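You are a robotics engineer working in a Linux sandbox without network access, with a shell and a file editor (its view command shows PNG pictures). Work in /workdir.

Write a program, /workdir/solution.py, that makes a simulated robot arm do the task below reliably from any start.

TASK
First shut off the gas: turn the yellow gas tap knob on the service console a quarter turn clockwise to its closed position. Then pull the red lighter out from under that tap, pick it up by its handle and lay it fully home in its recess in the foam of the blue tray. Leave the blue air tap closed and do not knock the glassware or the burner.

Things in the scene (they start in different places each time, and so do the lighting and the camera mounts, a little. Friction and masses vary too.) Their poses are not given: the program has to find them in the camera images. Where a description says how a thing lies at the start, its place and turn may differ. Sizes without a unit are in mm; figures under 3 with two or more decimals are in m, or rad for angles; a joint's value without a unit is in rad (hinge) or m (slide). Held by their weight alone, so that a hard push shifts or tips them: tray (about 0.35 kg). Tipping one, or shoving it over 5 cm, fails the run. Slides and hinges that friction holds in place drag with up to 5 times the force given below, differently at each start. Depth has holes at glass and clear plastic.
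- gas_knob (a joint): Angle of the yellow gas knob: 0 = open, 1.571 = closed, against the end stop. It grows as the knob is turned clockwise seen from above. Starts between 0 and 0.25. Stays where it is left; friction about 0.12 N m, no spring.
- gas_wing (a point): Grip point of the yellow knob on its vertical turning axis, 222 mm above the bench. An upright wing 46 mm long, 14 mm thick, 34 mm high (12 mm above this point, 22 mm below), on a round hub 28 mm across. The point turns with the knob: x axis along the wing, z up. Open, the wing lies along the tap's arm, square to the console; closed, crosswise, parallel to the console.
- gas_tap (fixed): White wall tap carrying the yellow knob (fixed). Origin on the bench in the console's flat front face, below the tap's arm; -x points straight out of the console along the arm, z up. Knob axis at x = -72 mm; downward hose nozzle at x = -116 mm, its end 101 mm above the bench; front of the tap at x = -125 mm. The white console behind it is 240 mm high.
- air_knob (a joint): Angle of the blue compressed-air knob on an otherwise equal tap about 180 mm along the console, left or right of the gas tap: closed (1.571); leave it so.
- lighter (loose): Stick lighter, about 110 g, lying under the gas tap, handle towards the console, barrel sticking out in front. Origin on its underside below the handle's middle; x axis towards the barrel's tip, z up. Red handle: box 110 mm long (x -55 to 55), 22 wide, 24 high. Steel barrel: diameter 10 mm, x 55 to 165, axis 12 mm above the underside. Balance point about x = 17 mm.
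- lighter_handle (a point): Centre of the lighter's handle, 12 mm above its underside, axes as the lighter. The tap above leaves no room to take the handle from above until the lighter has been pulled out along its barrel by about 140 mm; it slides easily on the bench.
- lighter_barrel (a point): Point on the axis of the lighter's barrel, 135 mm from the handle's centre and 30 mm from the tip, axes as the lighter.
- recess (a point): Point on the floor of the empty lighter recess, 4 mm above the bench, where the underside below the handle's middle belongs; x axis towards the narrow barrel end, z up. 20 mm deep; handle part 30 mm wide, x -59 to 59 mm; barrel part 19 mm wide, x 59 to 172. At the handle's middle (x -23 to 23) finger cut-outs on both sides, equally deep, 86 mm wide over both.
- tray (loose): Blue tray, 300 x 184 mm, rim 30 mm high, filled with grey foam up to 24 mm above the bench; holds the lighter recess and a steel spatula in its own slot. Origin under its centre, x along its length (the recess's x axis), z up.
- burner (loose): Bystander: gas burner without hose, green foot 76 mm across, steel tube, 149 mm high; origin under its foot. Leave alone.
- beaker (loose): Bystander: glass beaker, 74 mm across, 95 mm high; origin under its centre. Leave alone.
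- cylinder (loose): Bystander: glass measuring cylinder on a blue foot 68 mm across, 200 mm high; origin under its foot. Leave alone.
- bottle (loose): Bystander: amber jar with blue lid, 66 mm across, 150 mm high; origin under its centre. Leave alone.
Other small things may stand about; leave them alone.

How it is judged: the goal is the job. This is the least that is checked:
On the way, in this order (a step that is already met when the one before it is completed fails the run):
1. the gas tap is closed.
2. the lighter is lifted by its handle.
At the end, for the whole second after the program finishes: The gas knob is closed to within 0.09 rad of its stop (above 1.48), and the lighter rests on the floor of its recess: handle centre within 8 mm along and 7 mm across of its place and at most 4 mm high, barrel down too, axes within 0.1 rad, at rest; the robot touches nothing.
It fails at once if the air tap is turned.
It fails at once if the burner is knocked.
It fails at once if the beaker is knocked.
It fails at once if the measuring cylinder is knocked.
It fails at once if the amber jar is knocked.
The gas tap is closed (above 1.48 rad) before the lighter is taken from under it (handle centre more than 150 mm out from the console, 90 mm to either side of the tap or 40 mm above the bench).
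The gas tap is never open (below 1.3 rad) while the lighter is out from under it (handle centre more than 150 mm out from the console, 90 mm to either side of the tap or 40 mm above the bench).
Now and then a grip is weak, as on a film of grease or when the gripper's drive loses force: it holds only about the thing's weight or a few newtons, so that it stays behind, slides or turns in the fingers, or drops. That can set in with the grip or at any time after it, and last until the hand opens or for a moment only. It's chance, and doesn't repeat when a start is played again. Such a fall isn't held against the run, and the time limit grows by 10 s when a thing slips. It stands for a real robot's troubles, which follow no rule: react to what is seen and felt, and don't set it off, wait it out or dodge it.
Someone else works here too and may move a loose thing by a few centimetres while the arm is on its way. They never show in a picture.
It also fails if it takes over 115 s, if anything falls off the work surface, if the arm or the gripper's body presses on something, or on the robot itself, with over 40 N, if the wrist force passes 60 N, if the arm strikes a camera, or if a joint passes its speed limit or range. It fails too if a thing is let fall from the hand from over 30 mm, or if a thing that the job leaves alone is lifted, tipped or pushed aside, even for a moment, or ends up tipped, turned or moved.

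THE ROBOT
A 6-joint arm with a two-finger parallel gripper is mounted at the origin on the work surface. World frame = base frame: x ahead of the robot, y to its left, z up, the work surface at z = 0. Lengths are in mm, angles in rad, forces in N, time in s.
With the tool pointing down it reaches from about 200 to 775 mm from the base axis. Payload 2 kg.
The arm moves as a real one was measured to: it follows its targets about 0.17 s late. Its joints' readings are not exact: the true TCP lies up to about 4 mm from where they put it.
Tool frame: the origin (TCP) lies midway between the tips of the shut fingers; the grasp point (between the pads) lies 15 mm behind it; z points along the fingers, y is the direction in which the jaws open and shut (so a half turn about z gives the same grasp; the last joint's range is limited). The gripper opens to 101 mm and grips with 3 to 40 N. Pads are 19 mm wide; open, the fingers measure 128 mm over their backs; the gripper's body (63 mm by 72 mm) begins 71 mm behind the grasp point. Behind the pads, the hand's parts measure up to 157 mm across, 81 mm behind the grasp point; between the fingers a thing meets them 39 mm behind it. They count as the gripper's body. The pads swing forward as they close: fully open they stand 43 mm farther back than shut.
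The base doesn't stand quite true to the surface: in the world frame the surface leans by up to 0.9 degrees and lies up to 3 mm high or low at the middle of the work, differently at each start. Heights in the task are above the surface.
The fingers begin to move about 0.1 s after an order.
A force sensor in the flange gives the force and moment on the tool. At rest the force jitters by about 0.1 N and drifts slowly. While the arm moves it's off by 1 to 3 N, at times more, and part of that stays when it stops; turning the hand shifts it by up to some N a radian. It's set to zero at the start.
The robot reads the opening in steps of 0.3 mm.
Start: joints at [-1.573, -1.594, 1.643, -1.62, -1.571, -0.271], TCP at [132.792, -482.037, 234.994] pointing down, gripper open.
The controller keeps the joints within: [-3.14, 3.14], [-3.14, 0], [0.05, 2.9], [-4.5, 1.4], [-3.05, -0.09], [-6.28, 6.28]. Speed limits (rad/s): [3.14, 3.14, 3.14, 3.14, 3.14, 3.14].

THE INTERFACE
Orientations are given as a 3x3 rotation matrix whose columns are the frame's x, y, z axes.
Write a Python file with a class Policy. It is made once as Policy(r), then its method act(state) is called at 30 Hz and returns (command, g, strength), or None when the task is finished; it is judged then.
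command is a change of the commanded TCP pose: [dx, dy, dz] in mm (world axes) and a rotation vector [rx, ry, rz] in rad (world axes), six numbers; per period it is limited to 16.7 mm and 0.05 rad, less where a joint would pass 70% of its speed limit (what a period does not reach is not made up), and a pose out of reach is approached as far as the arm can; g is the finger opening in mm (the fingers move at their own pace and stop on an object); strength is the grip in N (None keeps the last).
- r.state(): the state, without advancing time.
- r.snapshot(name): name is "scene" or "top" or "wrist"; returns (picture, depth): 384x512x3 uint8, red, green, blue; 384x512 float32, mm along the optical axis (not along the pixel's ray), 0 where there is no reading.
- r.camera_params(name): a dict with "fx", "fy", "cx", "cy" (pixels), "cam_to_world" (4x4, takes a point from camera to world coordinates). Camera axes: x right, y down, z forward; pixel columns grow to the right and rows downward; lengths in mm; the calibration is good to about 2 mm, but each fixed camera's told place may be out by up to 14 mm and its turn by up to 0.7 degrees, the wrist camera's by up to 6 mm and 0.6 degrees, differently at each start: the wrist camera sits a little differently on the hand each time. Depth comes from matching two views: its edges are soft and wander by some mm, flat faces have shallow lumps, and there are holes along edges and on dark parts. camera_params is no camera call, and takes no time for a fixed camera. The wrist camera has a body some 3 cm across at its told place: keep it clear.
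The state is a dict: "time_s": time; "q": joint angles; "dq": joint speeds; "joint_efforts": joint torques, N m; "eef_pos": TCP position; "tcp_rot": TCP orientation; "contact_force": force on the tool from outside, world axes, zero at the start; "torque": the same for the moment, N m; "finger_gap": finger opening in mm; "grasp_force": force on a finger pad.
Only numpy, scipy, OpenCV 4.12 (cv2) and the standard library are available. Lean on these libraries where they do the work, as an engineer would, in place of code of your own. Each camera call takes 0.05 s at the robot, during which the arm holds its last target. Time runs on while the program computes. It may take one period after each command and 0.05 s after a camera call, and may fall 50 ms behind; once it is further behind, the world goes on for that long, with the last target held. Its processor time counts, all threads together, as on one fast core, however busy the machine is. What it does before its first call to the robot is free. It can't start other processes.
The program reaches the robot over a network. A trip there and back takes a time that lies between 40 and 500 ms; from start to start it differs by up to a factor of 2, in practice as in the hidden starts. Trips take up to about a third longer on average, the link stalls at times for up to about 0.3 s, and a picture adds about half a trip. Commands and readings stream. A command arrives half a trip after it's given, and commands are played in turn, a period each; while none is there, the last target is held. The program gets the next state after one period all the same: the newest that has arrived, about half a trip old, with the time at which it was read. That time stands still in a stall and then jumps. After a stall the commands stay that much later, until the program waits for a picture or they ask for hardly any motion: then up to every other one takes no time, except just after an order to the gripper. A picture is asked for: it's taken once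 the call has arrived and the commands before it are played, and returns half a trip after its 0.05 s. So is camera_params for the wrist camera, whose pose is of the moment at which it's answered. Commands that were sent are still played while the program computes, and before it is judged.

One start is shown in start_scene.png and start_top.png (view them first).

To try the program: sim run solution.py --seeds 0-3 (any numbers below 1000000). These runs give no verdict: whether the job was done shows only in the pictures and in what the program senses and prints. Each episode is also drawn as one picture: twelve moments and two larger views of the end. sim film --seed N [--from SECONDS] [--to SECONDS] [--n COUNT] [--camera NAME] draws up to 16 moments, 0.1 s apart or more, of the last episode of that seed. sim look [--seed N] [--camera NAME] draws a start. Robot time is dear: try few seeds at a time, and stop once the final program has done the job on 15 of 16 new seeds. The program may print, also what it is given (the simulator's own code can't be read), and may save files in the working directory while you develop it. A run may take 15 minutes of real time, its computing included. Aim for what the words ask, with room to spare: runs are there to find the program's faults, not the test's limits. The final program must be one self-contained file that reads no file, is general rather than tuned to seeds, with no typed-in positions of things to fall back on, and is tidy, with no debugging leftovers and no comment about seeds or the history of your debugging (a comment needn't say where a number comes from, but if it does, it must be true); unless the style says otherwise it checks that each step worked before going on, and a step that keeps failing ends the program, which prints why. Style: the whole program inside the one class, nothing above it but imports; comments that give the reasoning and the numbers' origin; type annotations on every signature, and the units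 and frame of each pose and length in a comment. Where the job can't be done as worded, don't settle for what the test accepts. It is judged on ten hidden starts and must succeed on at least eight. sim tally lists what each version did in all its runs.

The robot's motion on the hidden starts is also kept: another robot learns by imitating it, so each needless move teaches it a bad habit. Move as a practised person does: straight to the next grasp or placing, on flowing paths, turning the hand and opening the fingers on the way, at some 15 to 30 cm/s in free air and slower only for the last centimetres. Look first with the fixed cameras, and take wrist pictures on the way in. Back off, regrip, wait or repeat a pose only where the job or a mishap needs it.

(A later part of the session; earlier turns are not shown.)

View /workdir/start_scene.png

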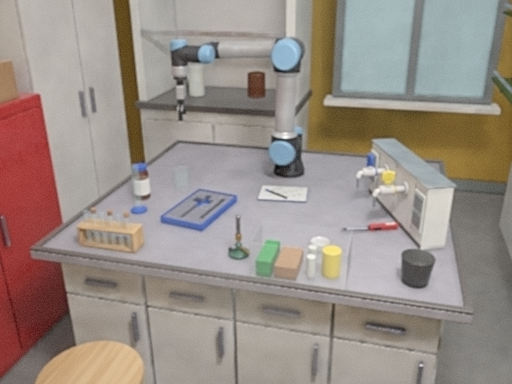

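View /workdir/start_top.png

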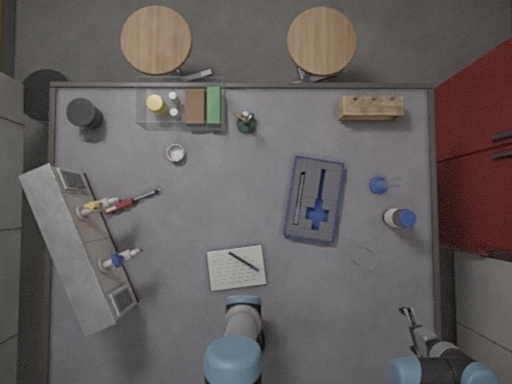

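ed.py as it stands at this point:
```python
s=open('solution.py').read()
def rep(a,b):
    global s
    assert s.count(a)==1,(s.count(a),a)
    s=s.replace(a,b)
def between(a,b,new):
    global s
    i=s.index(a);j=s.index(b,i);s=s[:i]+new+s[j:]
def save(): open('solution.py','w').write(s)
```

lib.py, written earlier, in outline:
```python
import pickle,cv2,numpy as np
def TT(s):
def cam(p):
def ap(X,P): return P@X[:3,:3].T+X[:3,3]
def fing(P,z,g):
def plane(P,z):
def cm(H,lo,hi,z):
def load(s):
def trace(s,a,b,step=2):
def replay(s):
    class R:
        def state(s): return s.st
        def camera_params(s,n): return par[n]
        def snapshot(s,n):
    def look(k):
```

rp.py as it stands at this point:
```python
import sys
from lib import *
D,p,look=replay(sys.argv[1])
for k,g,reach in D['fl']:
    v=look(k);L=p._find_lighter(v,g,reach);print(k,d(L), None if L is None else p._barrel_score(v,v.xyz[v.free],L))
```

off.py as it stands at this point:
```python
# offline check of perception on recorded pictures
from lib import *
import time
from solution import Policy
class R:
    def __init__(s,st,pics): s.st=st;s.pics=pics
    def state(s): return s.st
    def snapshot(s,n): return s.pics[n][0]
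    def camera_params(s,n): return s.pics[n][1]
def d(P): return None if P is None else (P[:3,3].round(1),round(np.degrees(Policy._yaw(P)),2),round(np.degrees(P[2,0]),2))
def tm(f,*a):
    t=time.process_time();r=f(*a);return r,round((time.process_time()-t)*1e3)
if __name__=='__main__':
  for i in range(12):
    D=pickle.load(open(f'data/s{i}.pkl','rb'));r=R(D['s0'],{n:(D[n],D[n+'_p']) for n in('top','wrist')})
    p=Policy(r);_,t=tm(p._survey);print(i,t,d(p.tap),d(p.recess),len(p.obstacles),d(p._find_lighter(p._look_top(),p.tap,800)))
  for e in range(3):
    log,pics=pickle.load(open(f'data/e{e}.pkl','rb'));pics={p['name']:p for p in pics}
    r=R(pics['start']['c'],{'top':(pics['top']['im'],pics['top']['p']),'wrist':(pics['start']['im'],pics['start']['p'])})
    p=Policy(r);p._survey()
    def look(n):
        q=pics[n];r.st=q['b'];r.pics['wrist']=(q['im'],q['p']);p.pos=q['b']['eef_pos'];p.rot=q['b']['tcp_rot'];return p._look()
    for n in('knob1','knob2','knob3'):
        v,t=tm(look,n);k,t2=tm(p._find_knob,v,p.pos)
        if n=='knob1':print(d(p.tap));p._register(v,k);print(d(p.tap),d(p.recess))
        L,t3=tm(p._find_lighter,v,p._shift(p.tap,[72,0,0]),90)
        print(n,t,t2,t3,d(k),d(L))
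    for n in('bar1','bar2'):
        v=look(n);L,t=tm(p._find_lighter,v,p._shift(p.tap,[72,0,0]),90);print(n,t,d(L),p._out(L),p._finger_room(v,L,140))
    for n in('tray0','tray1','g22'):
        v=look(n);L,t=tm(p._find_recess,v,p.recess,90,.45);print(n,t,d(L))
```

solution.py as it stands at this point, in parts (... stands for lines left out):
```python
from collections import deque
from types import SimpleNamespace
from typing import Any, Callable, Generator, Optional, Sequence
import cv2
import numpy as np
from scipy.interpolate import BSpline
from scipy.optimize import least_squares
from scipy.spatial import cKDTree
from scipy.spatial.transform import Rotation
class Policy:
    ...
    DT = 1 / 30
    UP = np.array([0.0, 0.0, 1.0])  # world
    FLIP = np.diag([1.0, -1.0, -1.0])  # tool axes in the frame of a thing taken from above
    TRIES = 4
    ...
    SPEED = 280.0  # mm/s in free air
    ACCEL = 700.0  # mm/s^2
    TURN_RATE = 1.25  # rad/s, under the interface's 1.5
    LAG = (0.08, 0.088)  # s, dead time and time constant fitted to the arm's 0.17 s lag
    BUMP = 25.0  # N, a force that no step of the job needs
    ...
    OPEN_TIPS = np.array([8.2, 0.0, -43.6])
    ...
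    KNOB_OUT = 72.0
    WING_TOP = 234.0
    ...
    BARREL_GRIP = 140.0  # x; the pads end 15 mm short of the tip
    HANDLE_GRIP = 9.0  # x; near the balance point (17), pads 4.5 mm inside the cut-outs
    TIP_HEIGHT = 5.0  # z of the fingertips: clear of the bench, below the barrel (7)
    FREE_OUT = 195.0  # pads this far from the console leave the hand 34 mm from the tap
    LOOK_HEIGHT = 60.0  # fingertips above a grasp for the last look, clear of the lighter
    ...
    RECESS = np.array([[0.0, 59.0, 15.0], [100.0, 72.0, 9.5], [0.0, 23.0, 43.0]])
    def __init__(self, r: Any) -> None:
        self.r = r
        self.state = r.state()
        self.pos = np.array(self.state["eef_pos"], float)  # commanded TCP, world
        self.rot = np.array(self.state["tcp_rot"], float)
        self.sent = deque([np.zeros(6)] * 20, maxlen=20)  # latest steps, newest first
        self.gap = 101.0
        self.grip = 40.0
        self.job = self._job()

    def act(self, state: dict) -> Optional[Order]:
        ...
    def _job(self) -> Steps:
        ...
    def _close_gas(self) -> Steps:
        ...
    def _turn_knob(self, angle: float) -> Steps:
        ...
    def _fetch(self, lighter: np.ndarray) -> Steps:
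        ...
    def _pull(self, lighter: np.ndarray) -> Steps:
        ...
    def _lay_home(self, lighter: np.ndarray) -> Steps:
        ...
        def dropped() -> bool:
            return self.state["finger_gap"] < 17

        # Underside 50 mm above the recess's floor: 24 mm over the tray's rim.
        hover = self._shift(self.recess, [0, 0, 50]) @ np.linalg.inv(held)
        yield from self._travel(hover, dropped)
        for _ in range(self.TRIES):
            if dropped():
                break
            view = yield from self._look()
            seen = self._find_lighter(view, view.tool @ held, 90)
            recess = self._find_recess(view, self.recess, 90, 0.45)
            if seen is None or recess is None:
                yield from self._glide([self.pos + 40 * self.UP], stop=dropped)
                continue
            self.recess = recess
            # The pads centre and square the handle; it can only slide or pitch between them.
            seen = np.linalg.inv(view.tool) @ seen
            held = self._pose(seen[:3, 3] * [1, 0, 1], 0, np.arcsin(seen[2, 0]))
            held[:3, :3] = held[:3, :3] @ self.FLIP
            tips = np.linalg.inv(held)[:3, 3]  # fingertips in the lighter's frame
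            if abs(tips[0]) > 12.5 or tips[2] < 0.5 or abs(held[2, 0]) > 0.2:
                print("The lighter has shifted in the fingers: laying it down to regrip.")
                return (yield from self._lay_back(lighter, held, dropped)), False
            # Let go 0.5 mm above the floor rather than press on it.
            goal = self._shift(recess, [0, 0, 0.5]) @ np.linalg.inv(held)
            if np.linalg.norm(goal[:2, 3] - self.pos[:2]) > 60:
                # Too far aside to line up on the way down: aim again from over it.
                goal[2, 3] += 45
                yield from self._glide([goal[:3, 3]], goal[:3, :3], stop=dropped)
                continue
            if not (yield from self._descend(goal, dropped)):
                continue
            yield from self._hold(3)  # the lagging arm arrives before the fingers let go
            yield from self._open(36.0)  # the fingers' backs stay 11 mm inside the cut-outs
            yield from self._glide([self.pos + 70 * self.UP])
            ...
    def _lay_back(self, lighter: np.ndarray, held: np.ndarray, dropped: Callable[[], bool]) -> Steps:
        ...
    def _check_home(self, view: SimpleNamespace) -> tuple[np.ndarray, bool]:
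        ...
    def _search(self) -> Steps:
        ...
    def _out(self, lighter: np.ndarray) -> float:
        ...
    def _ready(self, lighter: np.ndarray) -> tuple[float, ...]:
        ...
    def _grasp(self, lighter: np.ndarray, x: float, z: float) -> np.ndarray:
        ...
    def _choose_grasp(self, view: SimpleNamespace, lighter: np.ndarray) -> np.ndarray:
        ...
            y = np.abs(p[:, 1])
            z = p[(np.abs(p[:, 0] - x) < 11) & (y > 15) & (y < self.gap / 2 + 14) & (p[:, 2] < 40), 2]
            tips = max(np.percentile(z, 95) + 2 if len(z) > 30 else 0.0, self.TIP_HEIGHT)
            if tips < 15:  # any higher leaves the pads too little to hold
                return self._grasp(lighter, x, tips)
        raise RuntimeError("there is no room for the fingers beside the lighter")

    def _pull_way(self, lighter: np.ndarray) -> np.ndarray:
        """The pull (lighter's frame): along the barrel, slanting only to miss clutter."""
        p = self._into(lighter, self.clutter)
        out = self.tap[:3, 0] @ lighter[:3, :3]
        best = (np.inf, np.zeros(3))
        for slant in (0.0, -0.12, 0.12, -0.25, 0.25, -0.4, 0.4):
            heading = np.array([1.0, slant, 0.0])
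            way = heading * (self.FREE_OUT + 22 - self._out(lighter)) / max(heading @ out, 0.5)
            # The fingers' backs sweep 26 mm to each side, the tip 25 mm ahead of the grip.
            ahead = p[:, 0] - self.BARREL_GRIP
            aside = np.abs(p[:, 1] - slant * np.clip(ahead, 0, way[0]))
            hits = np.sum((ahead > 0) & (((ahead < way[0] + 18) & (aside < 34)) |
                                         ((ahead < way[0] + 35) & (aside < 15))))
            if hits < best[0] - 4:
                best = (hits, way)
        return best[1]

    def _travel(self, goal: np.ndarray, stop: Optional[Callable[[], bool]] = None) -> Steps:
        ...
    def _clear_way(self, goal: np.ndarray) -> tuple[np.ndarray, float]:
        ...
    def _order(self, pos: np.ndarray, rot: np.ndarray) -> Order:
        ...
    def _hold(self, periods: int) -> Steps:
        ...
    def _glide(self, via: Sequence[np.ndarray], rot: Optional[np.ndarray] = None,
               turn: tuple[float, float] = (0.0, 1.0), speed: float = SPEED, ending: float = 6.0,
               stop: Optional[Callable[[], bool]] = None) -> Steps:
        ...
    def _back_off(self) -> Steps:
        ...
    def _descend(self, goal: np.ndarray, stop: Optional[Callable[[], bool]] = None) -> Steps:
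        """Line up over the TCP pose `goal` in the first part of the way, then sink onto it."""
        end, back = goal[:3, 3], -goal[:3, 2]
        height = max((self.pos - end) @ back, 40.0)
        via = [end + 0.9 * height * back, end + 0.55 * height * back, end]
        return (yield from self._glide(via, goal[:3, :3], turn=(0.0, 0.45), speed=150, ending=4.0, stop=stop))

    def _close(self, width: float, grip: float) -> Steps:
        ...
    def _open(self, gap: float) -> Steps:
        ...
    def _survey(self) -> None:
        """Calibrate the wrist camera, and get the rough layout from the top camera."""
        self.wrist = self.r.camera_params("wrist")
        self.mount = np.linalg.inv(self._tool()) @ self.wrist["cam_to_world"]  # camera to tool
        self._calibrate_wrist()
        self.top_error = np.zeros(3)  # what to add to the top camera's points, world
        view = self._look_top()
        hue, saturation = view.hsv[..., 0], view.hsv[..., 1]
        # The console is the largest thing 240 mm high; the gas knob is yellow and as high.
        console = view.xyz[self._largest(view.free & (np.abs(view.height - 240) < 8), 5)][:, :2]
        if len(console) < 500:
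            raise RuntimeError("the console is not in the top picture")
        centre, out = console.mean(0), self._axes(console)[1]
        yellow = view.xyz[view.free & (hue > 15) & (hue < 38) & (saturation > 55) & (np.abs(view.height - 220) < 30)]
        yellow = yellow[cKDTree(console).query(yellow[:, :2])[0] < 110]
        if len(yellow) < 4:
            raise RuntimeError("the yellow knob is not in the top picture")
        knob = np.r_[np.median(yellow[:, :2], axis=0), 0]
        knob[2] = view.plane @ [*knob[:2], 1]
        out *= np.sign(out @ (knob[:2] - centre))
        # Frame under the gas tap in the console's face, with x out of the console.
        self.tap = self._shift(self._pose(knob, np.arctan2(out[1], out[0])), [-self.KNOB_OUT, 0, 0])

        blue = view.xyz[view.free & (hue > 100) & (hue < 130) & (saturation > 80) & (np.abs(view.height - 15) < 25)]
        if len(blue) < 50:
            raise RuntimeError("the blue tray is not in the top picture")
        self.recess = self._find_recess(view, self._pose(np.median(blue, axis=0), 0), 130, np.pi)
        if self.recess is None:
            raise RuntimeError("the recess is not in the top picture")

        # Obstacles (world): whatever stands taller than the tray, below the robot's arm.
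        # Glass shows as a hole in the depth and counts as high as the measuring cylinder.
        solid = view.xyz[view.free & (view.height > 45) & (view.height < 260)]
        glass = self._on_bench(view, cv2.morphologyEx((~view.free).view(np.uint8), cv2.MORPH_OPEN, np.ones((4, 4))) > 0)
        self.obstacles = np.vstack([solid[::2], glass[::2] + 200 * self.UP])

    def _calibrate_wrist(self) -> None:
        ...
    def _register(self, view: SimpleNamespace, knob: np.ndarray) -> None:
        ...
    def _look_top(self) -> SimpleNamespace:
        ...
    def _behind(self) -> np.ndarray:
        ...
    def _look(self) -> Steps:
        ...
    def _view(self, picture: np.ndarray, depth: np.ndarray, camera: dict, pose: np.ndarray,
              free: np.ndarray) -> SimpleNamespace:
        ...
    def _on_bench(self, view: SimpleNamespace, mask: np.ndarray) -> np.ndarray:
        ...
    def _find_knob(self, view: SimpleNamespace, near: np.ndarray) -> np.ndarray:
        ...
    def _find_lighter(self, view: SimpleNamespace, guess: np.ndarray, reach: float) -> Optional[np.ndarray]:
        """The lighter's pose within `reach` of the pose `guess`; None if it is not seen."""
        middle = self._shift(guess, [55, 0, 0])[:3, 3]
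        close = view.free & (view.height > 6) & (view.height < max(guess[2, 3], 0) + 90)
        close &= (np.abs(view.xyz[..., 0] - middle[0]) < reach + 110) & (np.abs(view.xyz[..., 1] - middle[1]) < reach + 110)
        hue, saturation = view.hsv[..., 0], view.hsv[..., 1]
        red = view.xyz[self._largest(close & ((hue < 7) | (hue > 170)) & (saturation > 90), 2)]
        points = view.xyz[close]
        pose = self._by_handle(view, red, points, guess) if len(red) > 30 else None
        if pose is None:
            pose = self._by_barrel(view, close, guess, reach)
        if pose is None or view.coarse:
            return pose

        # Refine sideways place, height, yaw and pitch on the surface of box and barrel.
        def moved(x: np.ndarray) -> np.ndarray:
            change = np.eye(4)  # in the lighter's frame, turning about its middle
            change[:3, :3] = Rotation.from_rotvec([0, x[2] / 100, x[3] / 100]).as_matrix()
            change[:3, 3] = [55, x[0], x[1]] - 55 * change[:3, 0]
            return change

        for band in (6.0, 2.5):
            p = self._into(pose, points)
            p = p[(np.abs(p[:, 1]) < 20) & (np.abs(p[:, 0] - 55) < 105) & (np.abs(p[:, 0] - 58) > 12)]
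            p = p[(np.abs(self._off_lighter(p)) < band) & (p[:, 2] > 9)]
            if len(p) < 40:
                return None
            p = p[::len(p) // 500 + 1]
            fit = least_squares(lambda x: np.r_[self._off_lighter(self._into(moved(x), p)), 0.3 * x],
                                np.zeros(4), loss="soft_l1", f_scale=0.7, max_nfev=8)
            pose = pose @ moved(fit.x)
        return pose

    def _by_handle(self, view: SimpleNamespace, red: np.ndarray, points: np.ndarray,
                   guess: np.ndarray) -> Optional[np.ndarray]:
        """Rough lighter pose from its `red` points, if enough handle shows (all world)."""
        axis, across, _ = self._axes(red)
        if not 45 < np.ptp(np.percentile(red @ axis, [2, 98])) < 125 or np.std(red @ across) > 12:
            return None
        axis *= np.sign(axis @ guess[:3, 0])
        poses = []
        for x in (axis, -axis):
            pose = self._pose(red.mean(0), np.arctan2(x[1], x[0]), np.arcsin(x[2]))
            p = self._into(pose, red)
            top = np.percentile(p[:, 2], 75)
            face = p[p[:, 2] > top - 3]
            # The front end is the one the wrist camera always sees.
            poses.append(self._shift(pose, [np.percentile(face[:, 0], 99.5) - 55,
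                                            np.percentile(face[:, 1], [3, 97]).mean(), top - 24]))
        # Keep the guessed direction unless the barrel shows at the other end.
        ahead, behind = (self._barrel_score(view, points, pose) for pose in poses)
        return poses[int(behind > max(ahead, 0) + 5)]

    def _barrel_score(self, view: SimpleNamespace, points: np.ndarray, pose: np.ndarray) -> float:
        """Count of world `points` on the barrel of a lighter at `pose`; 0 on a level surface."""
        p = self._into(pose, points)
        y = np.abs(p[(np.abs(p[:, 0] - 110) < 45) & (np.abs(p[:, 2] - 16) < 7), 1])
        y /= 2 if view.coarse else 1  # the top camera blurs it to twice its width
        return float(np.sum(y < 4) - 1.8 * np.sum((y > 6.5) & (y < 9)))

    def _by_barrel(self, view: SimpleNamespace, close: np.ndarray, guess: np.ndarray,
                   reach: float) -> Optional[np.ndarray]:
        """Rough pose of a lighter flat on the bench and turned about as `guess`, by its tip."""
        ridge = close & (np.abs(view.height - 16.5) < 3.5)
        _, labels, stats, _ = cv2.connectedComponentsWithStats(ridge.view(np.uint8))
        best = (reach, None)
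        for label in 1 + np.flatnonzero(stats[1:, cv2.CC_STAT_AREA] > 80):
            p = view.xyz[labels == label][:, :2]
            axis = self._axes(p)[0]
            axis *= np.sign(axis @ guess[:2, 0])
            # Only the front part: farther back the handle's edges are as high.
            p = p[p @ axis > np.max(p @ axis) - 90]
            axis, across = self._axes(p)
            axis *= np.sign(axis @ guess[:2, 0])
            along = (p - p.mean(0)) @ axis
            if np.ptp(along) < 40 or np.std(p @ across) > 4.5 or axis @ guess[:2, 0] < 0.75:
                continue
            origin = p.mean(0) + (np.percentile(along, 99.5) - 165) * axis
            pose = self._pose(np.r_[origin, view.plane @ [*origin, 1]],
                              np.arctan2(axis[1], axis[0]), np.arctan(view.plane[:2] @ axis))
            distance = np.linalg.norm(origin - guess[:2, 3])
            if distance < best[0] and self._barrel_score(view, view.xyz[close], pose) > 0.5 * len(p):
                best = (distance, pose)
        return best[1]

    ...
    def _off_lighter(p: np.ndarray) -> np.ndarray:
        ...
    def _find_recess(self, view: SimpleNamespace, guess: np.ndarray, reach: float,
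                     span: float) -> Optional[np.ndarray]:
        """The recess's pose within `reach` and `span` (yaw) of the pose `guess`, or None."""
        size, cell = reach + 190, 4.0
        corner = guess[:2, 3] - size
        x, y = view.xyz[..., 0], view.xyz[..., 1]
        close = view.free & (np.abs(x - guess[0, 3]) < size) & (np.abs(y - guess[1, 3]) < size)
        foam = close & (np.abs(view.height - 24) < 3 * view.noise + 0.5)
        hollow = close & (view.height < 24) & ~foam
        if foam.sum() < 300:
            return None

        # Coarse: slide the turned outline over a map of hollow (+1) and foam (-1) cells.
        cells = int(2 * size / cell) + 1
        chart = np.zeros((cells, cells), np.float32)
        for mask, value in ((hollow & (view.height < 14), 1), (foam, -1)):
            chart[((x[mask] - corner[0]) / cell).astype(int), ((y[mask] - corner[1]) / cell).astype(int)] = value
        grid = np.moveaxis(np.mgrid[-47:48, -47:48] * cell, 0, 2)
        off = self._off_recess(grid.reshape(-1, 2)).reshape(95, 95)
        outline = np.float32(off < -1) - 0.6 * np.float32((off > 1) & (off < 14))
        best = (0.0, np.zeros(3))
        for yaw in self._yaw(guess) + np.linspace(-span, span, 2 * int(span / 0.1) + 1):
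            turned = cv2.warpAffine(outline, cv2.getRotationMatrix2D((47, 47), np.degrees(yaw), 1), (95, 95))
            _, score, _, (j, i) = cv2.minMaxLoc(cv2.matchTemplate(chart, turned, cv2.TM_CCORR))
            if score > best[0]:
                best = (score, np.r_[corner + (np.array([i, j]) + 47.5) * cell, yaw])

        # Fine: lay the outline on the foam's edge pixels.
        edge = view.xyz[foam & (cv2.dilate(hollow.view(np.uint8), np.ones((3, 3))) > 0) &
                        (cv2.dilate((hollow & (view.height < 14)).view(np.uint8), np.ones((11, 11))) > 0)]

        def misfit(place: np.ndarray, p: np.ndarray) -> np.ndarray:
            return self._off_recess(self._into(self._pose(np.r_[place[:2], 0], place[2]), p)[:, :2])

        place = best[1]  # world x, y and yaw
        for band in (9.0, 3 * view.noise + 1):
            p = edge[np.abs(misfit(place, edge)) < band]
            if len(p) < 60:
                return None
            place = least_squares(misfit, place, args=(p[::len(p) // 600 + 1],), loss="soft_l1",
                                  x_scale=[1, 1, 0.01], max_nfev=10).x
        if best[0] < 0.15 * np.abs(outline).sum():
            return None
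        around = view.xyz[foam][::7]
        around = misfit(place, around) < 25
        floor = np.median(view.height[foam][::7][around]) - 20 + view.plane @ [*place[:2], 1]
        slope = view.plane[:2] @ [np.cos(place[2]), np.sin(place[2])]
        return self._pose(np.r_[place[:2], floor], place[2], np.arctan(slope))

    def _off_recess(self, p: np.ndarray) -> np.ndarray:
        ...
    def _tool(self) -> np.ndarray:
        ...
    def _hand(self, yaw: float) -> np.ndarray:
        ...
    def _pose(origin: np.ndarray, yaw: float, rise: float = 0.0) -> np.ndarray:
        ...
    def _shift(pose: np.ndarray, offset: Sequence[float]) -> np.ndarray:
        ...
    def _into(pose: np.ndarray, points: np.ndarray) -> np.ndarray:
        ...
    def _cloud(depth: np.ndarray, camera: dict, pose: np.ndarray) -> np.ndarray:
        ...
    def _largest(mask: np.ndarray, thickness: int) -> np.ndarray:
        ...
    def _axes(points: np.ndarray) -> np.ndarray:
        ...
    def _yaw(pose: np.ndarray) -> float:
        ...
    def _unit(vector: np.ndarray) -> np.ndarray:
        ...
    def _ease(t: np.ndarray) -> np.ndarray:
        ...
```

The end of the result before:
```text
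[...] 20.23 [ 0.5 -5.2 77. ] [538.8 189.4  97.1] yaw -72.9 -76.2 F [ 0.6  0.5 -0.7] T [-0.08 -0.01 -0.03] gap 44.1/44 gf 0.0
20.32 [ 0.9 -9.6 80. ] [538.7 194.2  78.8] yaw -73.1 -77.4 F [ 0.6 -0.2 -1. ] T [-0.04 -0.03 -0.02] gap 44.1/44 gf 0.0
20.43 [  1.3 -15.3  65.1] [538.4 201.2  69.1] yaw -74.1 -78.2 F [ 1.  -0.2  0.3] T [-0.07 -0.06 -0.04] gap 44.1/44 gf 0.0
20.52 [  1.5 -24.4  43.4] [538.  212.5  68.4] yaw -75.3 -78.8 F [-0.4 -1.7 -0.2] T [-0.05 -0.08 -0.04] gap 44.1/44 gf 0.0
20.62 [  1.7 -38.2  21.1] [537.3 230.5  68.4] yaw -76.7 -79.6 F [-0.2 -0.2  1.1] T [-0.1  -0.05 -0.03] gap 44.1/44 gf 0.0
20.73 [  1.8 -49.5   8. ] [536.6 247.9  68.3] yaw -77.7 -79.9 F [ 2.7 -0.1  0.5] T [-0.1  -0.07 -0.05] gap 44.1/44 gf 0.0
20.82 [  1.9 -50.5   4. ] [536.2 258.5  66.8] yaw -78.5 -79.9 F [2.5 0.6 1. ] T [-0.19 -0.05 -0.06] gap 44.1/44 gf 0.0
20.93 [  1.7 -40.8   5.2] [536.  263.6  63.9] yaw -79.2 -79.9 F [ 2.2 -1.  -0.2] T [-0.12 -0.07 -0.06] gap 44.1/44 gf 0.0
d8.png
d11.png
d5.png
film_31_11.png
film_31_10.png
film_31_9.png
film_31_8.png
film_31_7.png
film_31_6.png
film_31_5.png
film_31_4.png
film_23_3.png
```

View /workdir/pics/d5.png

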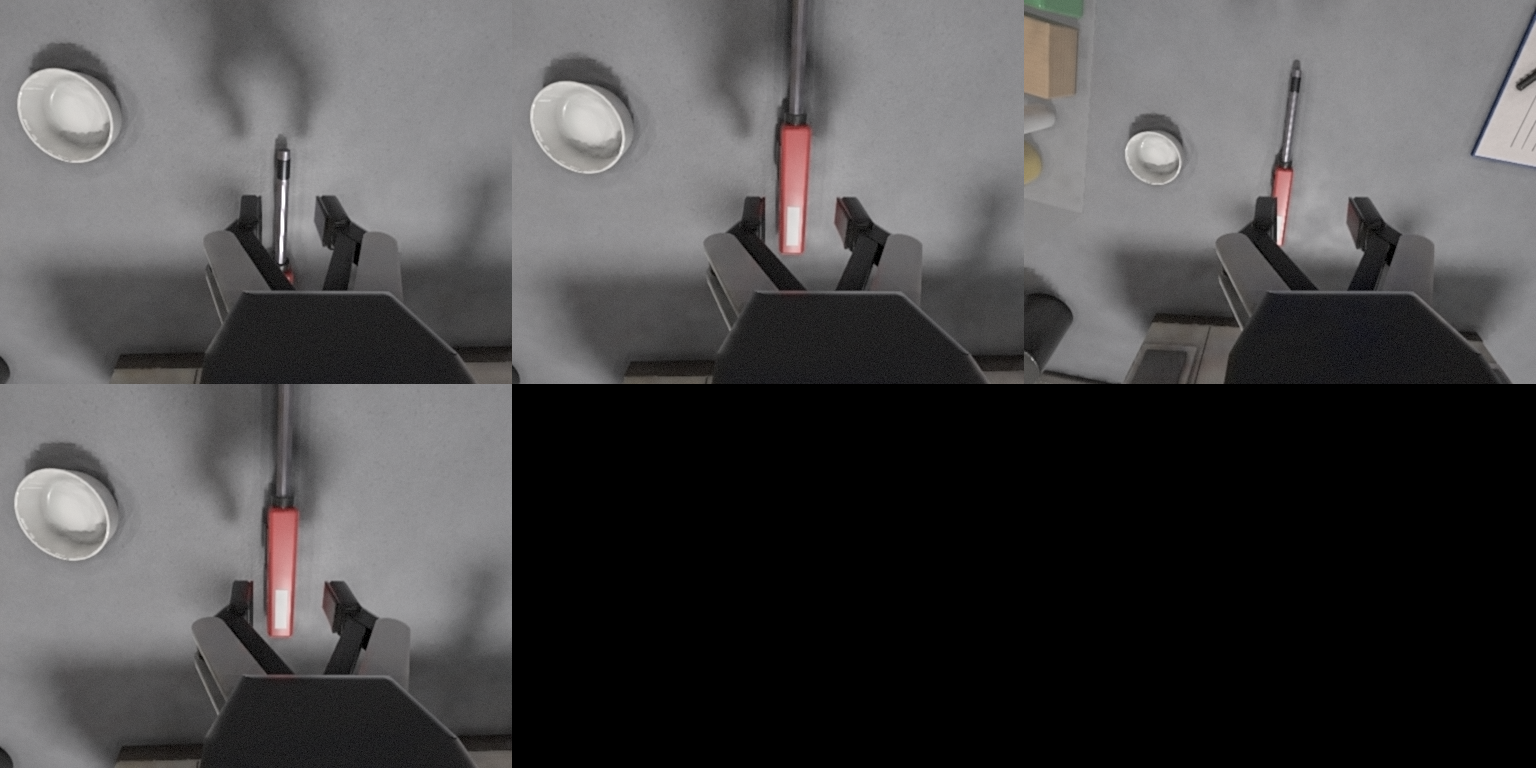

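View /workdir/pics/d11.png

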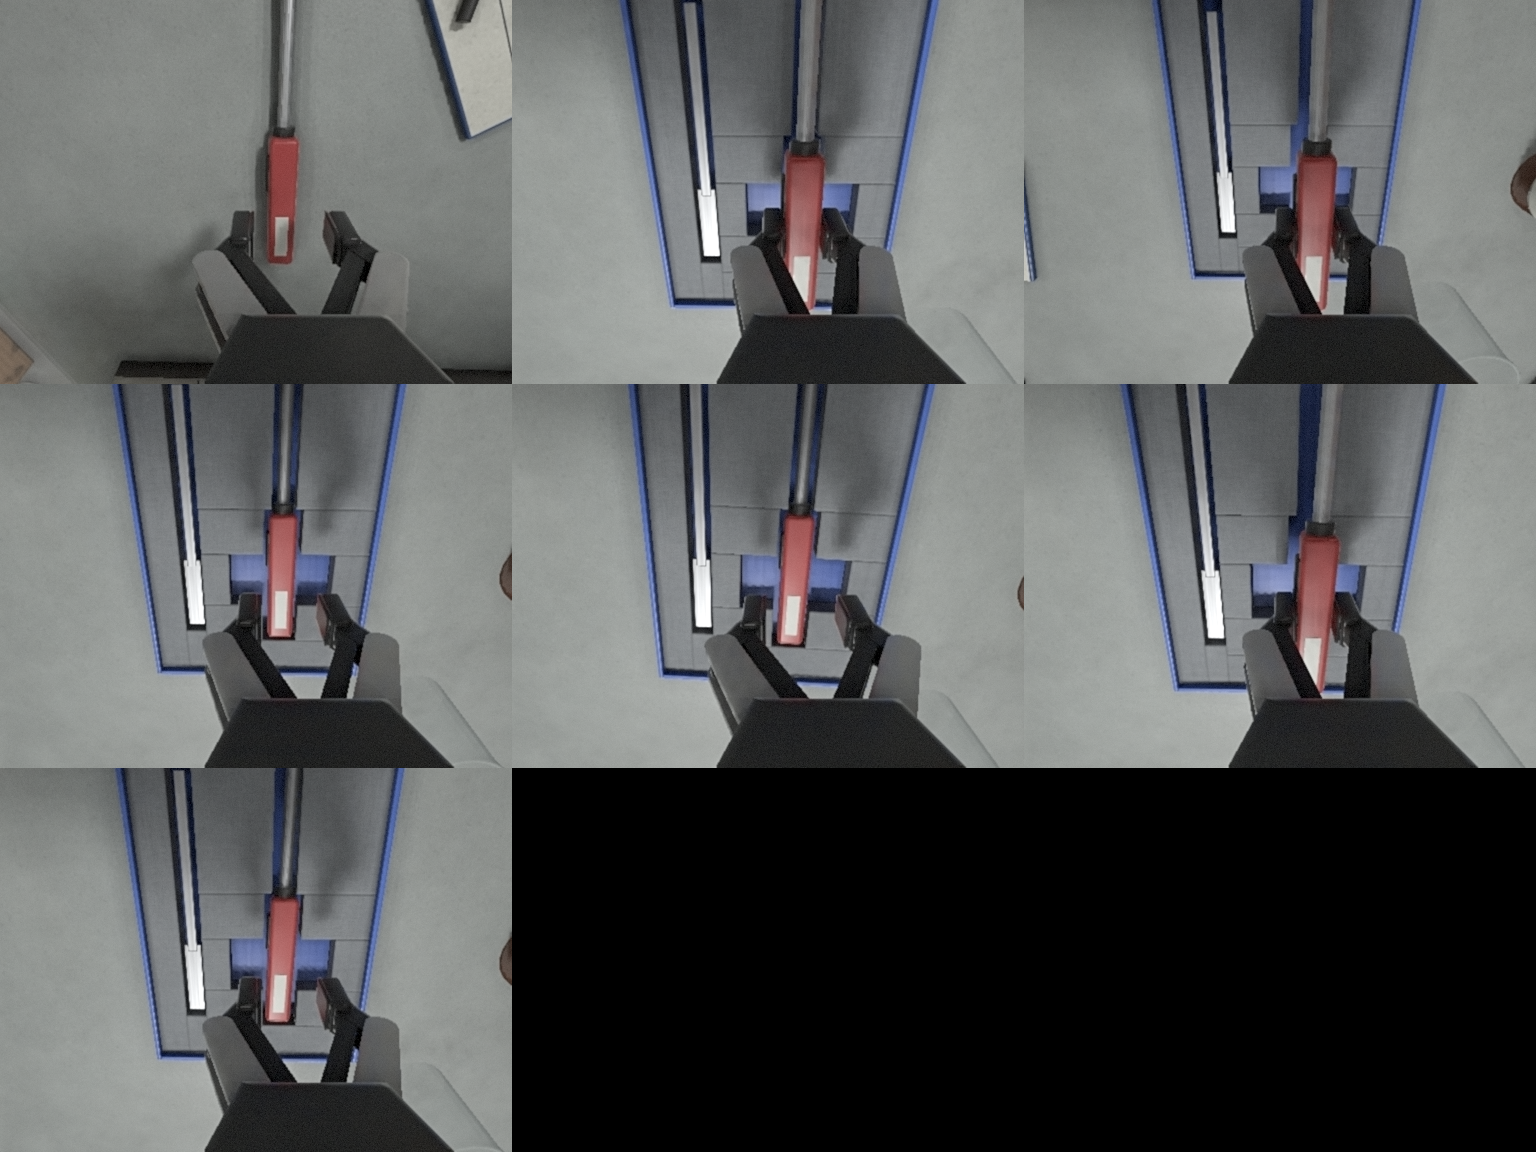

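```bash
cd /workdir; cat > p3.py <<'E'
from ed import *
between("        axis *= np.sign(axis @ guess[:3, 0])\n        poses","    def _by_barrel",'''        # The handle's sides would skew the axis, so take it again from the top face alone.
        for _ in range(2):
            z = self._into(self._pose(np.zeros(3), np.arctan2(axis[1], axis[0]), np.arcsin(axis[2])), red)[:, 2]
            face = red[z > np.percentile(z, 75) - 2 - view.noise]
            axis = self._axes(face)[0]
        axis *= np.sign(axis @ guess[:3, 0])
        points = points[np.linalg.norm(points - face.mean(0), axis=1) < 170]
        best = (-np.inf, guess)
        for x, handicap in ((axis, 0.0), (-axis, 0.2)):  # in doubt, keep the guessed direction
            pose = self._pose(face.mean(0), np.arctan2(x[1], x[0]), np.arcsin(x[2]))
            # Go by the front end of the top face, which the hand does not hide.
            p = self._into(pose, face)
            front = np.percentile(p[:, 0], 99.5)
            pose = self._shift(pose, [front - 15, np.percentile(p[p[:, 0] > front - 30, 1], [3, 97]).mean(), -24])
            near = points[np.abs(self._into(pose, points)[:, 1]) < 32]
            for swing in np.linspace(-0.12, 0.12, 17):
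                swung = self._shift(pose @ self._pose(np.zeros(3), swing), [-40, 0, 0])
                score = self._barrel_score(view, near, swung) - handicap - 0.5 * abs(swing)
                if score > best[0]:
                    best = (score, swung)
        return best[1]

    def _barrel_score(self, view: SimpleNamespace, points: np.ndarray, pose: np.ndarray) -> float:
        """1 if world `points` show a free-standing barrel for a lighter at `pose`, 0 if level."""
        p = self._into(pose, points)
        p = p[(np.abs(p[:, 0] - 95) < 30) & (np.abs(p[:, 2] - 16) < 7)]
        y = p[:, 1] / (2 if view.coarse else 1)  # the top camera blurs it to twice its width
        inside = np.abs(y) < 9
        filled = np.zeros((6, 18))  # cells 10 mm along by 1 mm across
        filled[((p[inside, 0] - 65) / 10).astype(int), (y[inside] + 9).astype(int)] = 1
        return float(filled[:, 5:13].mean() - filled[:, [0, 1, 2, -3, -2, -1]].mean())

''')
rep("pose) > 0.5 * len(p):","self._shift(pose, [35, 0, 0])) > 0.5:")
rep("for band in (6.0, 2.5):","for band in (3.5, 2.0):")
rep('''        if best[0] < 0.15 * np.abs(outline).sum():
            return None
''','''        # The lighter in the hand may hide the slot, but the cut-outs must show.
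        pose = self._pose(np.r_[place[:2], 0], place[2])
        if np.sum(np.abs(self._into(pose, p)[:, 1]) > 25) < (20 if view.coarse else 80):
            return None
''')
rep('''            tips = np.linalg.inv(held)[:3, 3]  # fingertips in the lighter's frame
            if abs(tips[0]) > 12.5 or tips[2] < 0.5 or abs(held[2, 0]) > 0.2:''','''            if not self._fits(held):''')
rep('''    def _pull_way''','''    def _fits(self, held: np.ndarray) -> bool:
        """Whether the fingers fit the cut-outs with the lighter at `held` (tool frame)."""
        # The pads' front and back edges, up to the foam's top, in the lighter's frame.
        pads = self._into(held, np.array([[x, 0, -z] for x in (-9.5, 9.5) for z in range(0, 30, 2)]))
        sunk = pads[pads[:, 2] < 20]
        return bool(abs(held[2, 0]) < 0.5 and np.all(np.abs(sunk[:, 0]) < 22) and np.all(sunk[:, 2] > 0.5))

    def _pull_way''')
rep('''        end, back = goal[:3, 3], -goal[:3, 2]
        height = max((self.pos - end) @ back, 40.0)
        via = [end + 0.9 * height * back, end + 0.55 * height * back, end]''','''        end = goal[:3, 3]
        above = max(self.pos[2] - end[2], 40.0) * self.UP
        via = [end + 0.9 * above, end + 0.55 * above, end]''')
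rep("yield from self._glide([self.pos + 70 * self.UP])","yield from self._glide([self.pos + 70 * self.UP], self._hand(self._yaw(self.rot)), turn=(0.4, 1.0))")
save()
E
python3 p3.py; cat > rp.py <<'E'
import sys,time
from lib import *
for sd in sys.argv[1:]:
  D,p,look=replay(sd);print('seed',sd)
  for k,g,reach in D['fl']:
    v=look(k);t=time.process_time();L=p._find_lighter(v,g,reach);t=time.process_time()-t
    x=''
    if np.linalg.norm(p.pos-p.recess[:3,3])<150:
        R=p._find_recess(v,p.recess,90,.45);x=d(R),d(np.linalg.inv(R)@L) if R is not None and L is not None and L[2,3]<20 else ''
    print(' ',k,int(t*1e3),d(L), None if L is None else round(p._barrel_score(v,v.xyz[v.free],L),2),x)
E
python3 rp.py 0 1 2 3 4 5 6 7 8 9 10 11; sed -i 's/for e in range(3)/for e in range(0)/' off.py; python3 off.py | cut -c1-8,80-
```

```text
seed 0
  3 78 ([398.7, 410.9, 4.7], -96.29, 0.55) 1.0 
  4 143 ([396.2, 416.3, 2.9], -96.0, 0.15) 1.0 
  5 260 ([383.9, 284.2, 3.0], -96.09, -0.16) 1.0 
  6 379 ([370.4, -233.5, 57.5], -20.18, -0.59) 1.0 (([376.3, -238.7, 2.9], -18.67, -0.69), '')
  7 391 ([375.0, -238.1, 2.3], -18.16, -0.84) 0.64 (None, '')
seed 1
  3 79 ([372.5, 314.4, -0.6], -68.41, 0.3) 0.98 
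  4 183 ([369.0, 316.3, -1.0], -68.47, 0.06) 1.0 
  5 324 ([420.2, 186.9, -0.9], -68.43, -0.1) 1.0 
  6 368 ([466.7, -225.5, 51.7], 9.4, -0.87) 1.0 (([466.4, -231.7, 3.6], 10.1, -1.35), '')
  7 355 ([464.8, -232.0, 2.3], 10.55, -1.42) 0.75 (None, '')
seed 2
  3 78 ([410.7, 360.0, 1.5], -85.42, -0.56) 0.94 
  4 175 ([408.0, 360.9, 0.3], -85.48, -0.12) 1.0 
  5 314 ([418.6, 221.9, -0.4], -85.82, -0.15) 1.0 
  6 374 ([594.0, -158.5, 53.6], -6.12, 0.07) 1.0 (([614.3, -173.5, 1.2], -6.67, -0.24), '')
  7 347 ([613.1, -174.5, 0.3], -6.32, -0.37) 0.83 (([614.1, -173.5, 0.5], -6.5, -0.3), ([-0.9, -1.1, -0.2], 0.18, -0.08))
seed 3
  3 61 ([466.2, 257.5, -4.8], -82.12, 0.57) 0.98 
  4 242 ([462.8, 260.5, -5.6], -81.59, 0.46) 1.0 
  5 223 ([483.0, 126.9, -4.9], -81.73, -0.01) 1.0 
  6 379 ([514.0, -245.8, 53.7], -20.32, 0.61) 1.0 (([503.8, -235.1, -1.4], -19.98, 0.22), '')
  7 352 ([502.1, -235.7, -2.4], -19.26, 0.11) 0.81 (None, '')
seed 4
  3 77 ([401.2, 267.8, 0.8], -67.11, 0.58) 1.0 
  4 149 ([397.0, 270.3, 0.1], -66.99, 0.33) 1.0 
  5 241 ([450.3, 144.5, 0.9], -66.69, 0.06) 1.0 
  6 366 ([489.2, -249.5, 54.4], 7.3, -0.77) 1.0 (([493.3, -254.1, 6.3], 8.6, -1.17), '')
  7 349 ([491.5, -254.2, 5.9], 8.74, -1.18) 0.81 (([492.7, -254.1, 6.1], 8.51, -1.21), ([-1.2, 0.1, -0.2], 0.23, 0.03))
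seed 5
  3 65 ([510.0, 409.6, 3.2], -78.99, -0.18) 0.93 
  4 244 ([507.8, 411.6, 1.3], -78.76, 0.1) 1.0 
  5 237 ([534.9, 275.3, 1.3], -79.02, -0.42) 1.0 
  6 176 ([534.1, 274.3, 0.2], -79.71, -0.33) 1.0 
  7 242 ([534.1, 275.0, 1.3], -79.33, -0.3) 1.0 
seed 6
  3 86 ([533.5, 402.7, 3.1], -91.96, 0.56) 1.0 
  4 268 ([530.7, 405.4, 1.6], -91.99, 0.58) 1.0 
  5 265 ([526.5, 266.8, 2.7], -91.81, 0.12) 1.0 
  6 380 ([598.7, -278.4, 60.6], 4.62, -0.71) 1.0 (([586.6, -282.6, 5.4], 5.3, -1.22), '')
  7 354 ([585.0, -282.4, 5.0], 5.28, -1.39) 0.83 (([585.8, -281.4, 5.2], 5.18, -1.27), ([-0.9, -0.9, -0.2], 0.09, -0.12))
seed 7
  3 72 ([443.0, 324.2, 2.7], -69.13, -0.08) 1.0 
  4 134 ([438.0, 325.4, 0.7], -68.95, -0.21) 1.0 
  5 236 ([486.9, 198.9, 0.9], -68.75, -0.6) 1.0 
  6 378 ([470.7, -172.1, 53.7], -11.34, 0.67) 1.0 (None, '')
  7 370 ([404.8, -254.7, 46.6], -8.85, -0.31) 1.0 (([462.3, -175.9, 0.1], -11.16, -0.51), '')
  8 353 ([460.9, -177.0, 45.6], -11.15, -0.52) 1.0 (([463.5, -176.3, 1.1], -10.83, -0.46), '')
  9 357 ([462.3, -176.9, 0.8], -10.47, -0.61) 0.83 (None, '')
seed 8
  3 90 ([568.0, 371.5, -2.3], -78.2, 0.11) 0.98 
  4 172 ([566.1, 372.0, -3.1], -78.49, 0.47) 1.0 
  5 236 ([591.3, 245.8, -2.9], -78.8, 0.27) 1.0 
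  6 365 ([457.2, -234.5, 55.1], 15.58, -0.5) 1.0 (([461.4, -226.7, 2.8], 16.43, -0.92), '')
  7 358 ([460.0, -227.6, 2.6], 16.51, -1.01) 0.94 (None, '')
seed 9
  3 72 ([554.8, 258.8, -5.1], -89.97, 0.7) 1.0 
  4 121 ([554.2, 259.5, -7.0], -89.92, 1.29) 1.0 
  5 205 ([554.4, 124.2, -4.1], -90.09, 1.04) 1.0 
  6 360 ([516.8, -281.5, 53.9], -9.16, -0.49) 1.0 (([497.5, -294.7, 3.3], -8.91, -0.57), '')
  7 368 ([496.4, -295.0, 2.7], -8.66, -0.73) 0.86 (([497.4, -294.1, 2.7], -8.87, -0.64), ([-0.8, -0.9, -0.1], 0.21, -0.09))
seed 10
  3 74 ([409.0, 309.6, 2.0], -95.73, 0.49) 1.0 
  4 193 ([406.7, 313.5, 0.4], -95.5, 0.41) 1.0 
  5 287 ([394.5, 176.4, 1.1], -95.44, 0.09) 1.0 
  6 353 ([464.2, -199.6, 48.9], -12.07, -1.11) 1.0 (None, '')
  7 319 ([388.4, -278.3, 49.3], -9.84, -1.06) 1.0 (([464.1, -205.6, 2.6], -11.01, -1.1), '')
  8 244 ([462.6, -206.5, 48.2], -11.06, -1.18) 1.0 (([464.8, -206.0, 3.0], -10.56, -1.02), '')
  9 273 ([463.5, -205.2, 2.7], -10.48, -1.19) 0.75 (([464.5, -205.8, 2.8], -10.89, -1.09), ([-1.1, 0.4, -0.1], 0.41, -0.1))
seed 11
  3 87 ([533.1, 254.2, -6.0], -112.0, 0.15) 0.93 
  4 142 ([530.0, 256.4, -7.6], -112.33, 0.76) 1.0 
  5 170 ([479.8, 134.4, -6.0], -112.36, 0.43) 1.0 
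  6 257 ([418.7, -321.2, 51.3], 19.18, -0.24) 1.0 (None, '')
  7 356 ([418.5, -322.9, 89.1], 19.06, -0.21) 1.0 (([416.6, -326.7, 0.3], 19.58, -0.4), '')
  8 353 ([415.2, -327.8, 0.1], 19.71, -0.45) 0.86 (None, '')
  9 193 ([415.7, -327.8, 0.2], 19.6, -0.45) 0.78 (None, '')
  10 303 ([417.2, -325.7, 47.2], 16.69, -1.86) 1.0 (([417.0, -326.2, 0.3], 19.54, -0.41), '')
  11 351 ([416.0, -326.9, -0.0], 17.58, -0.41) 0.58 (None, '')
0 351 (aray([ 381.4, -237.5,    9.8]), np.float64(-19.14), np.float64(-0.44)) 9019 None
1 284 (aay([ 462.6, -214.2,   -9.5]), np.float64(9.49), np.float64(-0.74)) 9382 (array([372.3, 318.8,  64.4]), np.float64(-75.7), np.float64(-56.83))
2 294 (aay([ 609.7, -159.2,   10.4]), np.float64(-5.49), np.float64(0.2)) 8935 None
3 299 (aay([ 519.2, -265.1,   14.3]), np.float64(-19.7), np.float64(0.68)) 8414 None
4 354 (aay([ 488.3, -246.5,   -6.7]), np.float64(7.63), np.float64(-0.71)) 8724 None
5 268 (aay([ 541.1, -178.5,   -7.2]), np.float64(0.83), np.float64(-0.06)) 9040 (array([511.8, 416. ,  -3.6]), np.float64(-75.89), np.float64(1.68))
6 255 (aay([ 590.2, -282.6,    8.1]), np.float64(5.44), np.float64(-0.48)) 9687 (array([524.2, 404.7,   5.9]), np.float64(-90.03), np.float64(-6.27))
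7 316 (aay([ 468.5, -177.1,   -0.3]), np.float64(-11.0), np.float64(0.74)) 8948 None
8 306 (aay([ 454.3, -245.3,    8.2]), np.float64(16.18), np.float64(-0.38)) 8785 (array([569.8, 361.8,   1.8]), np.float64(-77.95), np.float64(-0.87))
9 326 (aay([ 530.4, -274.9,    4. ]), np.float64(-8.93), np.float64(-0.43)) 8730 (array([570.5, 270.6,  -3. ]), np.float64(-90.59), np.float64(-4.09))
10 331 (ray([ 464.1, -197.6,    2.3]), np.float64(-11.18), np.float64(-1.07)) 8315 None
11 307 (rray([ 406.9, -323.3,    1.4]), np.float64(19.28), np.float64(-0.15)) 8386 (array([514.2, 259.9,   1. ]), np.float64(-110.04), np.float64(-7.4))
```

```bash
cd /workdir; cat > p4.py <<'E'
from ed import *
rep("size, cell = reach + 190, 4.0","size, cell = reach + 220, 4.0")
between("        grid = np.moveaxis","        # Fine: lay",'''        grid = np.moveaxis(np.mgrid[-55:56, -55:56] * cell, 0, 2)  # x, y in the recess's frame
        off = self._off_recess(grid.reshape(-1, 2)).reshape(111, 111)
        outline = np.float32(off < -1) - 0.6 * np.float32((off > 1) & (off < 14))
        if self.tray_middle is not None:
            # With the lighter hiding the slot, the tray's own edges rule out false matches.
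            edge = np.max(np.abs(grid - self.tray_middle) - [150, 92], axis=2)
            outline += 0.5 * np.float32((edge > 3) & (edge < 18)) - 0.5 * np.float32((edge < -6) & (off >= 14))
        best = (-np.inf, np.zeros(3))
        for yaw in self._yaw(guess) + np.linspace(-span, span, 2 * int(span / 0.08) + 1):
            turned = cv2.warpAffine(outline, cv2.getRotationMatrix2D((55, 55), np.degrees(yaw), 1), (111, 111))
            _, score, _, (j, i) = cv2.minMaxLoc(cv2.matchTemplate(chart, turned, cv2.TM_CCORR))
            if score > best[0]:
                best = (score, np.r_[corner + (np.array([i, j]) + 55.5) * cell, yaw])

''')
between("        # The lighter in the hand may hide the slot","        slope = ",'''        # Believe it only if the cut-outs' edges show and no foam lies inside the outline.
        off = misfit(place, view.xyz[foam][::3])
        cut_outs = np.abs(self._into(self._pose(np.r_[place[:2], 0], place[2]), p)[:, 1]) > 25
        print('DBG',cut_outs.sum(),len(p),np.sum(off < -5) , np.sum(np.abs(off - 10) < 5))
        if cut_outs.sum() < (15 if view.coarse else 30):
            return None
        floor = np.median(view.height[foam][::3][off < 25]) - 20 + view.plane @ [*place[:2], 1]
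''')
rep('''        self.recess = self._find_recess(view, self._pose(np.median(blue, axis=0), 0), 130, np.pi)
        if self.recess is None:
            raise RuntimeError("the recess is not in the top picture")
''','''        self.recess = self._find_recess(view, self._pose(np.median(blue, axis=0), 0), 100, np.pi)
        if self.recess is None:
            raise RuntimeError("the recess is not in the top picture")
        near = np.linalg.norm(view.xyz - self.recess[:3, 3], axis=2) < 260
        tray = self._into(self.recess, view.xyz[self._largest(view.free & near & (np.abs(view.height - 25) < 7), 2)])
        self.tray_middle = np.percentile(tray[:, :2], [2, 98], axis=0).mean(0)
''')
rep('''        self.top_error = np.zeros(3)  # what to add to the top camera's points, world
''','')
rep('''        self.job = self._job()''','''        self.top_error = np.zeros(3)  # what to add to the top camera's points, world
        self.tray_middle = None  # x, y in the recess's frame, once seen
        self.job = self._job()''')
rep("self.recess, 90, 0.45)","self.recess, 80, 0.35)")
save()
E
python3 p4.py; export OMP_NUM_THREADS=1 OPENBLAS_NUM_THREADS=1; sed -i "s/print('seed',sd)/print('seed',sd,p.tray_middle)/; s/90,.45/80,.35/; s/    print(' ',k/    if x:print(' ',k/" rp.py; python3 rp.py 0 1 2 3 4 5 6 7 8 9 10 11
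```

```text
DBG 61 224 0 185
seed 0 [55.13 20.84]
DBG 192 458 5 2831
  6 119 ([370.4, -233.5, 57.5], -20.18, -0.59) 1.0 (([376.3, -238.7, 2.9], -18.67, -0.69), '')
DBG 164 702 160 2783
  7 156 ([375.0, -238.1, 2.3], -18.16, -0.84) 0.64 (([375.9, -239.1, 2.3], -18.73, -0.76), ([-1.2, 0.6, -0.1], 0.57, -0.08))
DBG 57 217 0 171
seed 1 [55.28 20.55]
DBG 195 627 1 2870
  6 109 ([466.7, -225.5, 51.7], 9.4, -0.87) 1.0 (([466.4, -231.7, 3.6], 10.1, -1.35), '')
DBG 160 740 167 2750
  7 107 ([464.8, -232.0, 2.3], 10.55, -1.42) 0.75 (([465.8, -231.8, 2.5], 10.15, -1.38), ([-1.0, 0.0, -0.2], 0.4, -0.04))
DBG 64 221 0 175
seed 2 [55.19 19.5 ]
DBG 238 500 4 2723
  6 127 ([594.0, -158.5, 53.6], -6.12, 0.07) 1.0 (([614.3, -173.5, 1.2], -6.67, -0.24), '')
DBG 159 666 171 2756
  7 116 ([613.1, -174.5, 0.3], -6.32, -0.37) 0.83 (([614.1, -173.5, 0.5], -6.46, -0.3), ([-0.9, -1.1, -0.2], 0.14, -0.08))
DBG 59 212 0 166
seed 3 [57.18 19.52]
DBG 39 246 2 1879
  6 124 ([514.0, -245.8, 53.7], -20.32, 0.61) 1.0 (([490.6, -229.9, -1.5], -20.12, 0.21), '')
DBG 157 667 162 2740
  7 122 ([502.1, -235.7, -2.4], -19.26, 0.11) 0.81 (([503.0, -235.5, -2.2], -19.92, 0.17), ([-0.8, -0.5, -0.2], 0.66, -0.05))
DBG 56 201 0 172
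seed 4 [54.8  17.73]
DBG 188 588 1 2724
  6 95 ([489.2, -249.5, 54.4], 7.3, -0.77) 1.0 (([493.3, -254.1, 6.4], 8.6, -1.17), '')
DBG 166 691 151 2540
  7 135 ([491.5, -254.2, 5.9], 8.74, -1.18) 0.81 (([492.7, -254.1, 6.1], 8.51, -1.21), ([-1.2, 0.1, -0.2], 0.23, 0.03))
DBG 64 212 0 166
seed 5 [53.14 19.06]
DBG 64 217 0 178
seed 6 [55.69 18.14]
DBG 158 392 2 2775
  6 138 ([598.7, -278.4, 60.6], 4.62, -0.71) 1.0 (([586.6, -282.6, 5.4], 5.3, -1.22), '')
DBG 179 674 161 2689
  7 112 ([585.0, -282.4, 5.0], 5.28, -1.39) 0.83 (([585.7, -281.3, 5.1], 5.15, -1.27), ([-0.9, -1.0, -0.2], 0.12, -0.12))
DBG 63 220 0 182
seed 7 [55.31 18.95]
DBG 173 575 2 2843
  6 154 ([470.7, -172.1, 53.7], -11.34, 0.67) 1.0 (([463.4, -176.5, 1.2], -11.11, -0.45), '')
DBG 248 732 0 3502
  7 119 ([404.8, -254.7, 46.6], -8.85, -0.31) 1.0 (([462.3, -175.9, 0.1], -11.16, -0.51), '')
DBG 187 438 10 2943
  8 118 ([460.9, -177.0, 45.6], -11.15, -0.52) 1.0 (([463.5, -176.3, 1.1], -10.83, -0.46), '')
DBG 157 688 163 2692
  9 124 ([462.3, -176.9, 0.8], -10.47, -0.61) 0.83 (([462.7, -176.4, 0.9], -10.99, -0.51), ([-0.2, -0.6, -0.1], 0.53, -0.1))
DBG 58 212 0 168
seed 8 [54.77 19.51]
DBG 193 403 3 2487
  6 139 ([457.2, -234.5, 55.1], 15.58, -0.5) 1.0 (([461.4, -226.7, 2.8], 16.43, -0.92), '')
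DBG 160 691 166 2702
  7 144 ([460.0, -227.6, 2.6], 16.51, -1.01) 0.94 (([461.2, -226.6, 2.7], 16.08, -0.94), ([-1.4, -0.6, -0.1], 0.43, -0.07))
DBG 67 216 0 173
seed 9 [56.53 20.46]
DBG 117 409 4 2391
  6 126 ([516.8, -281.5, 53.9], -9.16, -0.49) 1.0 (([497.5, -294.7, 3.4], -8.91, -0.57), '')
DBG 173 675 149 2665
  7 157 ([496.4, -295.0, 2.7], -8.66, -0.73) 0.86 (([497.4, -294.1, 2.7], -8.87, -0.64), ([-0.8, -0.9, -0.1], 0.21, -0.09))
DBG 56 218 0 180
seed 10 [54.42 19.67]
DBG 200 649 2 2868
  6 133 ([464.2, -199.6, 48.9], -12.07, -1.11) 1.0 (([464.7, -206.1, 3.1], -10.89, -1.01), '')
DBG 236 656 0 3317
  7 128 ([388.4, -278.3, 49.3], -9.84, -1.06) 1.0 (([464.1, -205.6, 2.6], -11.01, -1.1), '')
DBG 193 457 4 2910
  8 127 ([462.6, -206.5, 48.2], -11.06, -1.18) 1.0 (([464.8, -206.0, 3.0], -10.56, -1.02), '')
DBG 160 727 152 2673
  9 124 ([463.5, -205.2, 2.7], -10.48, -1.19) 0.75 (([464.4, -205.7, 2.8], -10.96, -1.09), ([-1.0, 0.3, -0.1], 0.48, -0.1))
DBG 59 215 0 176
seed 11 [53.86 20.75]
DBG 185 624 1 2842
  6 139 ([418.7, -321.2, 51.3], 19.18, -0.24) 1.0 (([417.1, -326.4, 0.6], 19.2, -0.39), '')
DBG 166 393 16 2095
  7 102 ([418.5, -322.9, 89.1], 19.06, -0.21) 1.0 (([416.6, -326.7, 0.3], 19.58, -0.4), '')
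DBG 172 711 157 2660
  8 147 ([415.2, -327.8, 0.1], 19.71, -0.45) 0.86 (([416.9, -326.7, 0.2], 19.28, -0.42), ([-1.9, -0.5, -0.2], 0.44, -0.03))
DBG 166 745 159 2832
  9 174 ([415.7, -327.8, 0.2], 19.6, -0.45) 0.78 (([417.1, -326.6, 0.3], 19.26, -0.35), ([-1.7, -0.7, -0.1], 0.34, -0.1))
DBG 190 439 2 2741
  10 123 ([417.2, -325.7, 47.2], 16.69, -1.86) 1.0 (([417.0, -326.2, 0.4], 19.54, -0.41), '')
DBG 163 693 144 2670
  11 106 ([416.0, -326.9, -0.0], 17.58, -0.41) 0.58 (([416.6, -326.7, 0.1], 19.26, -0.4), ([-0.6, 0.1, -0.1], -1.67, -0.02))
```

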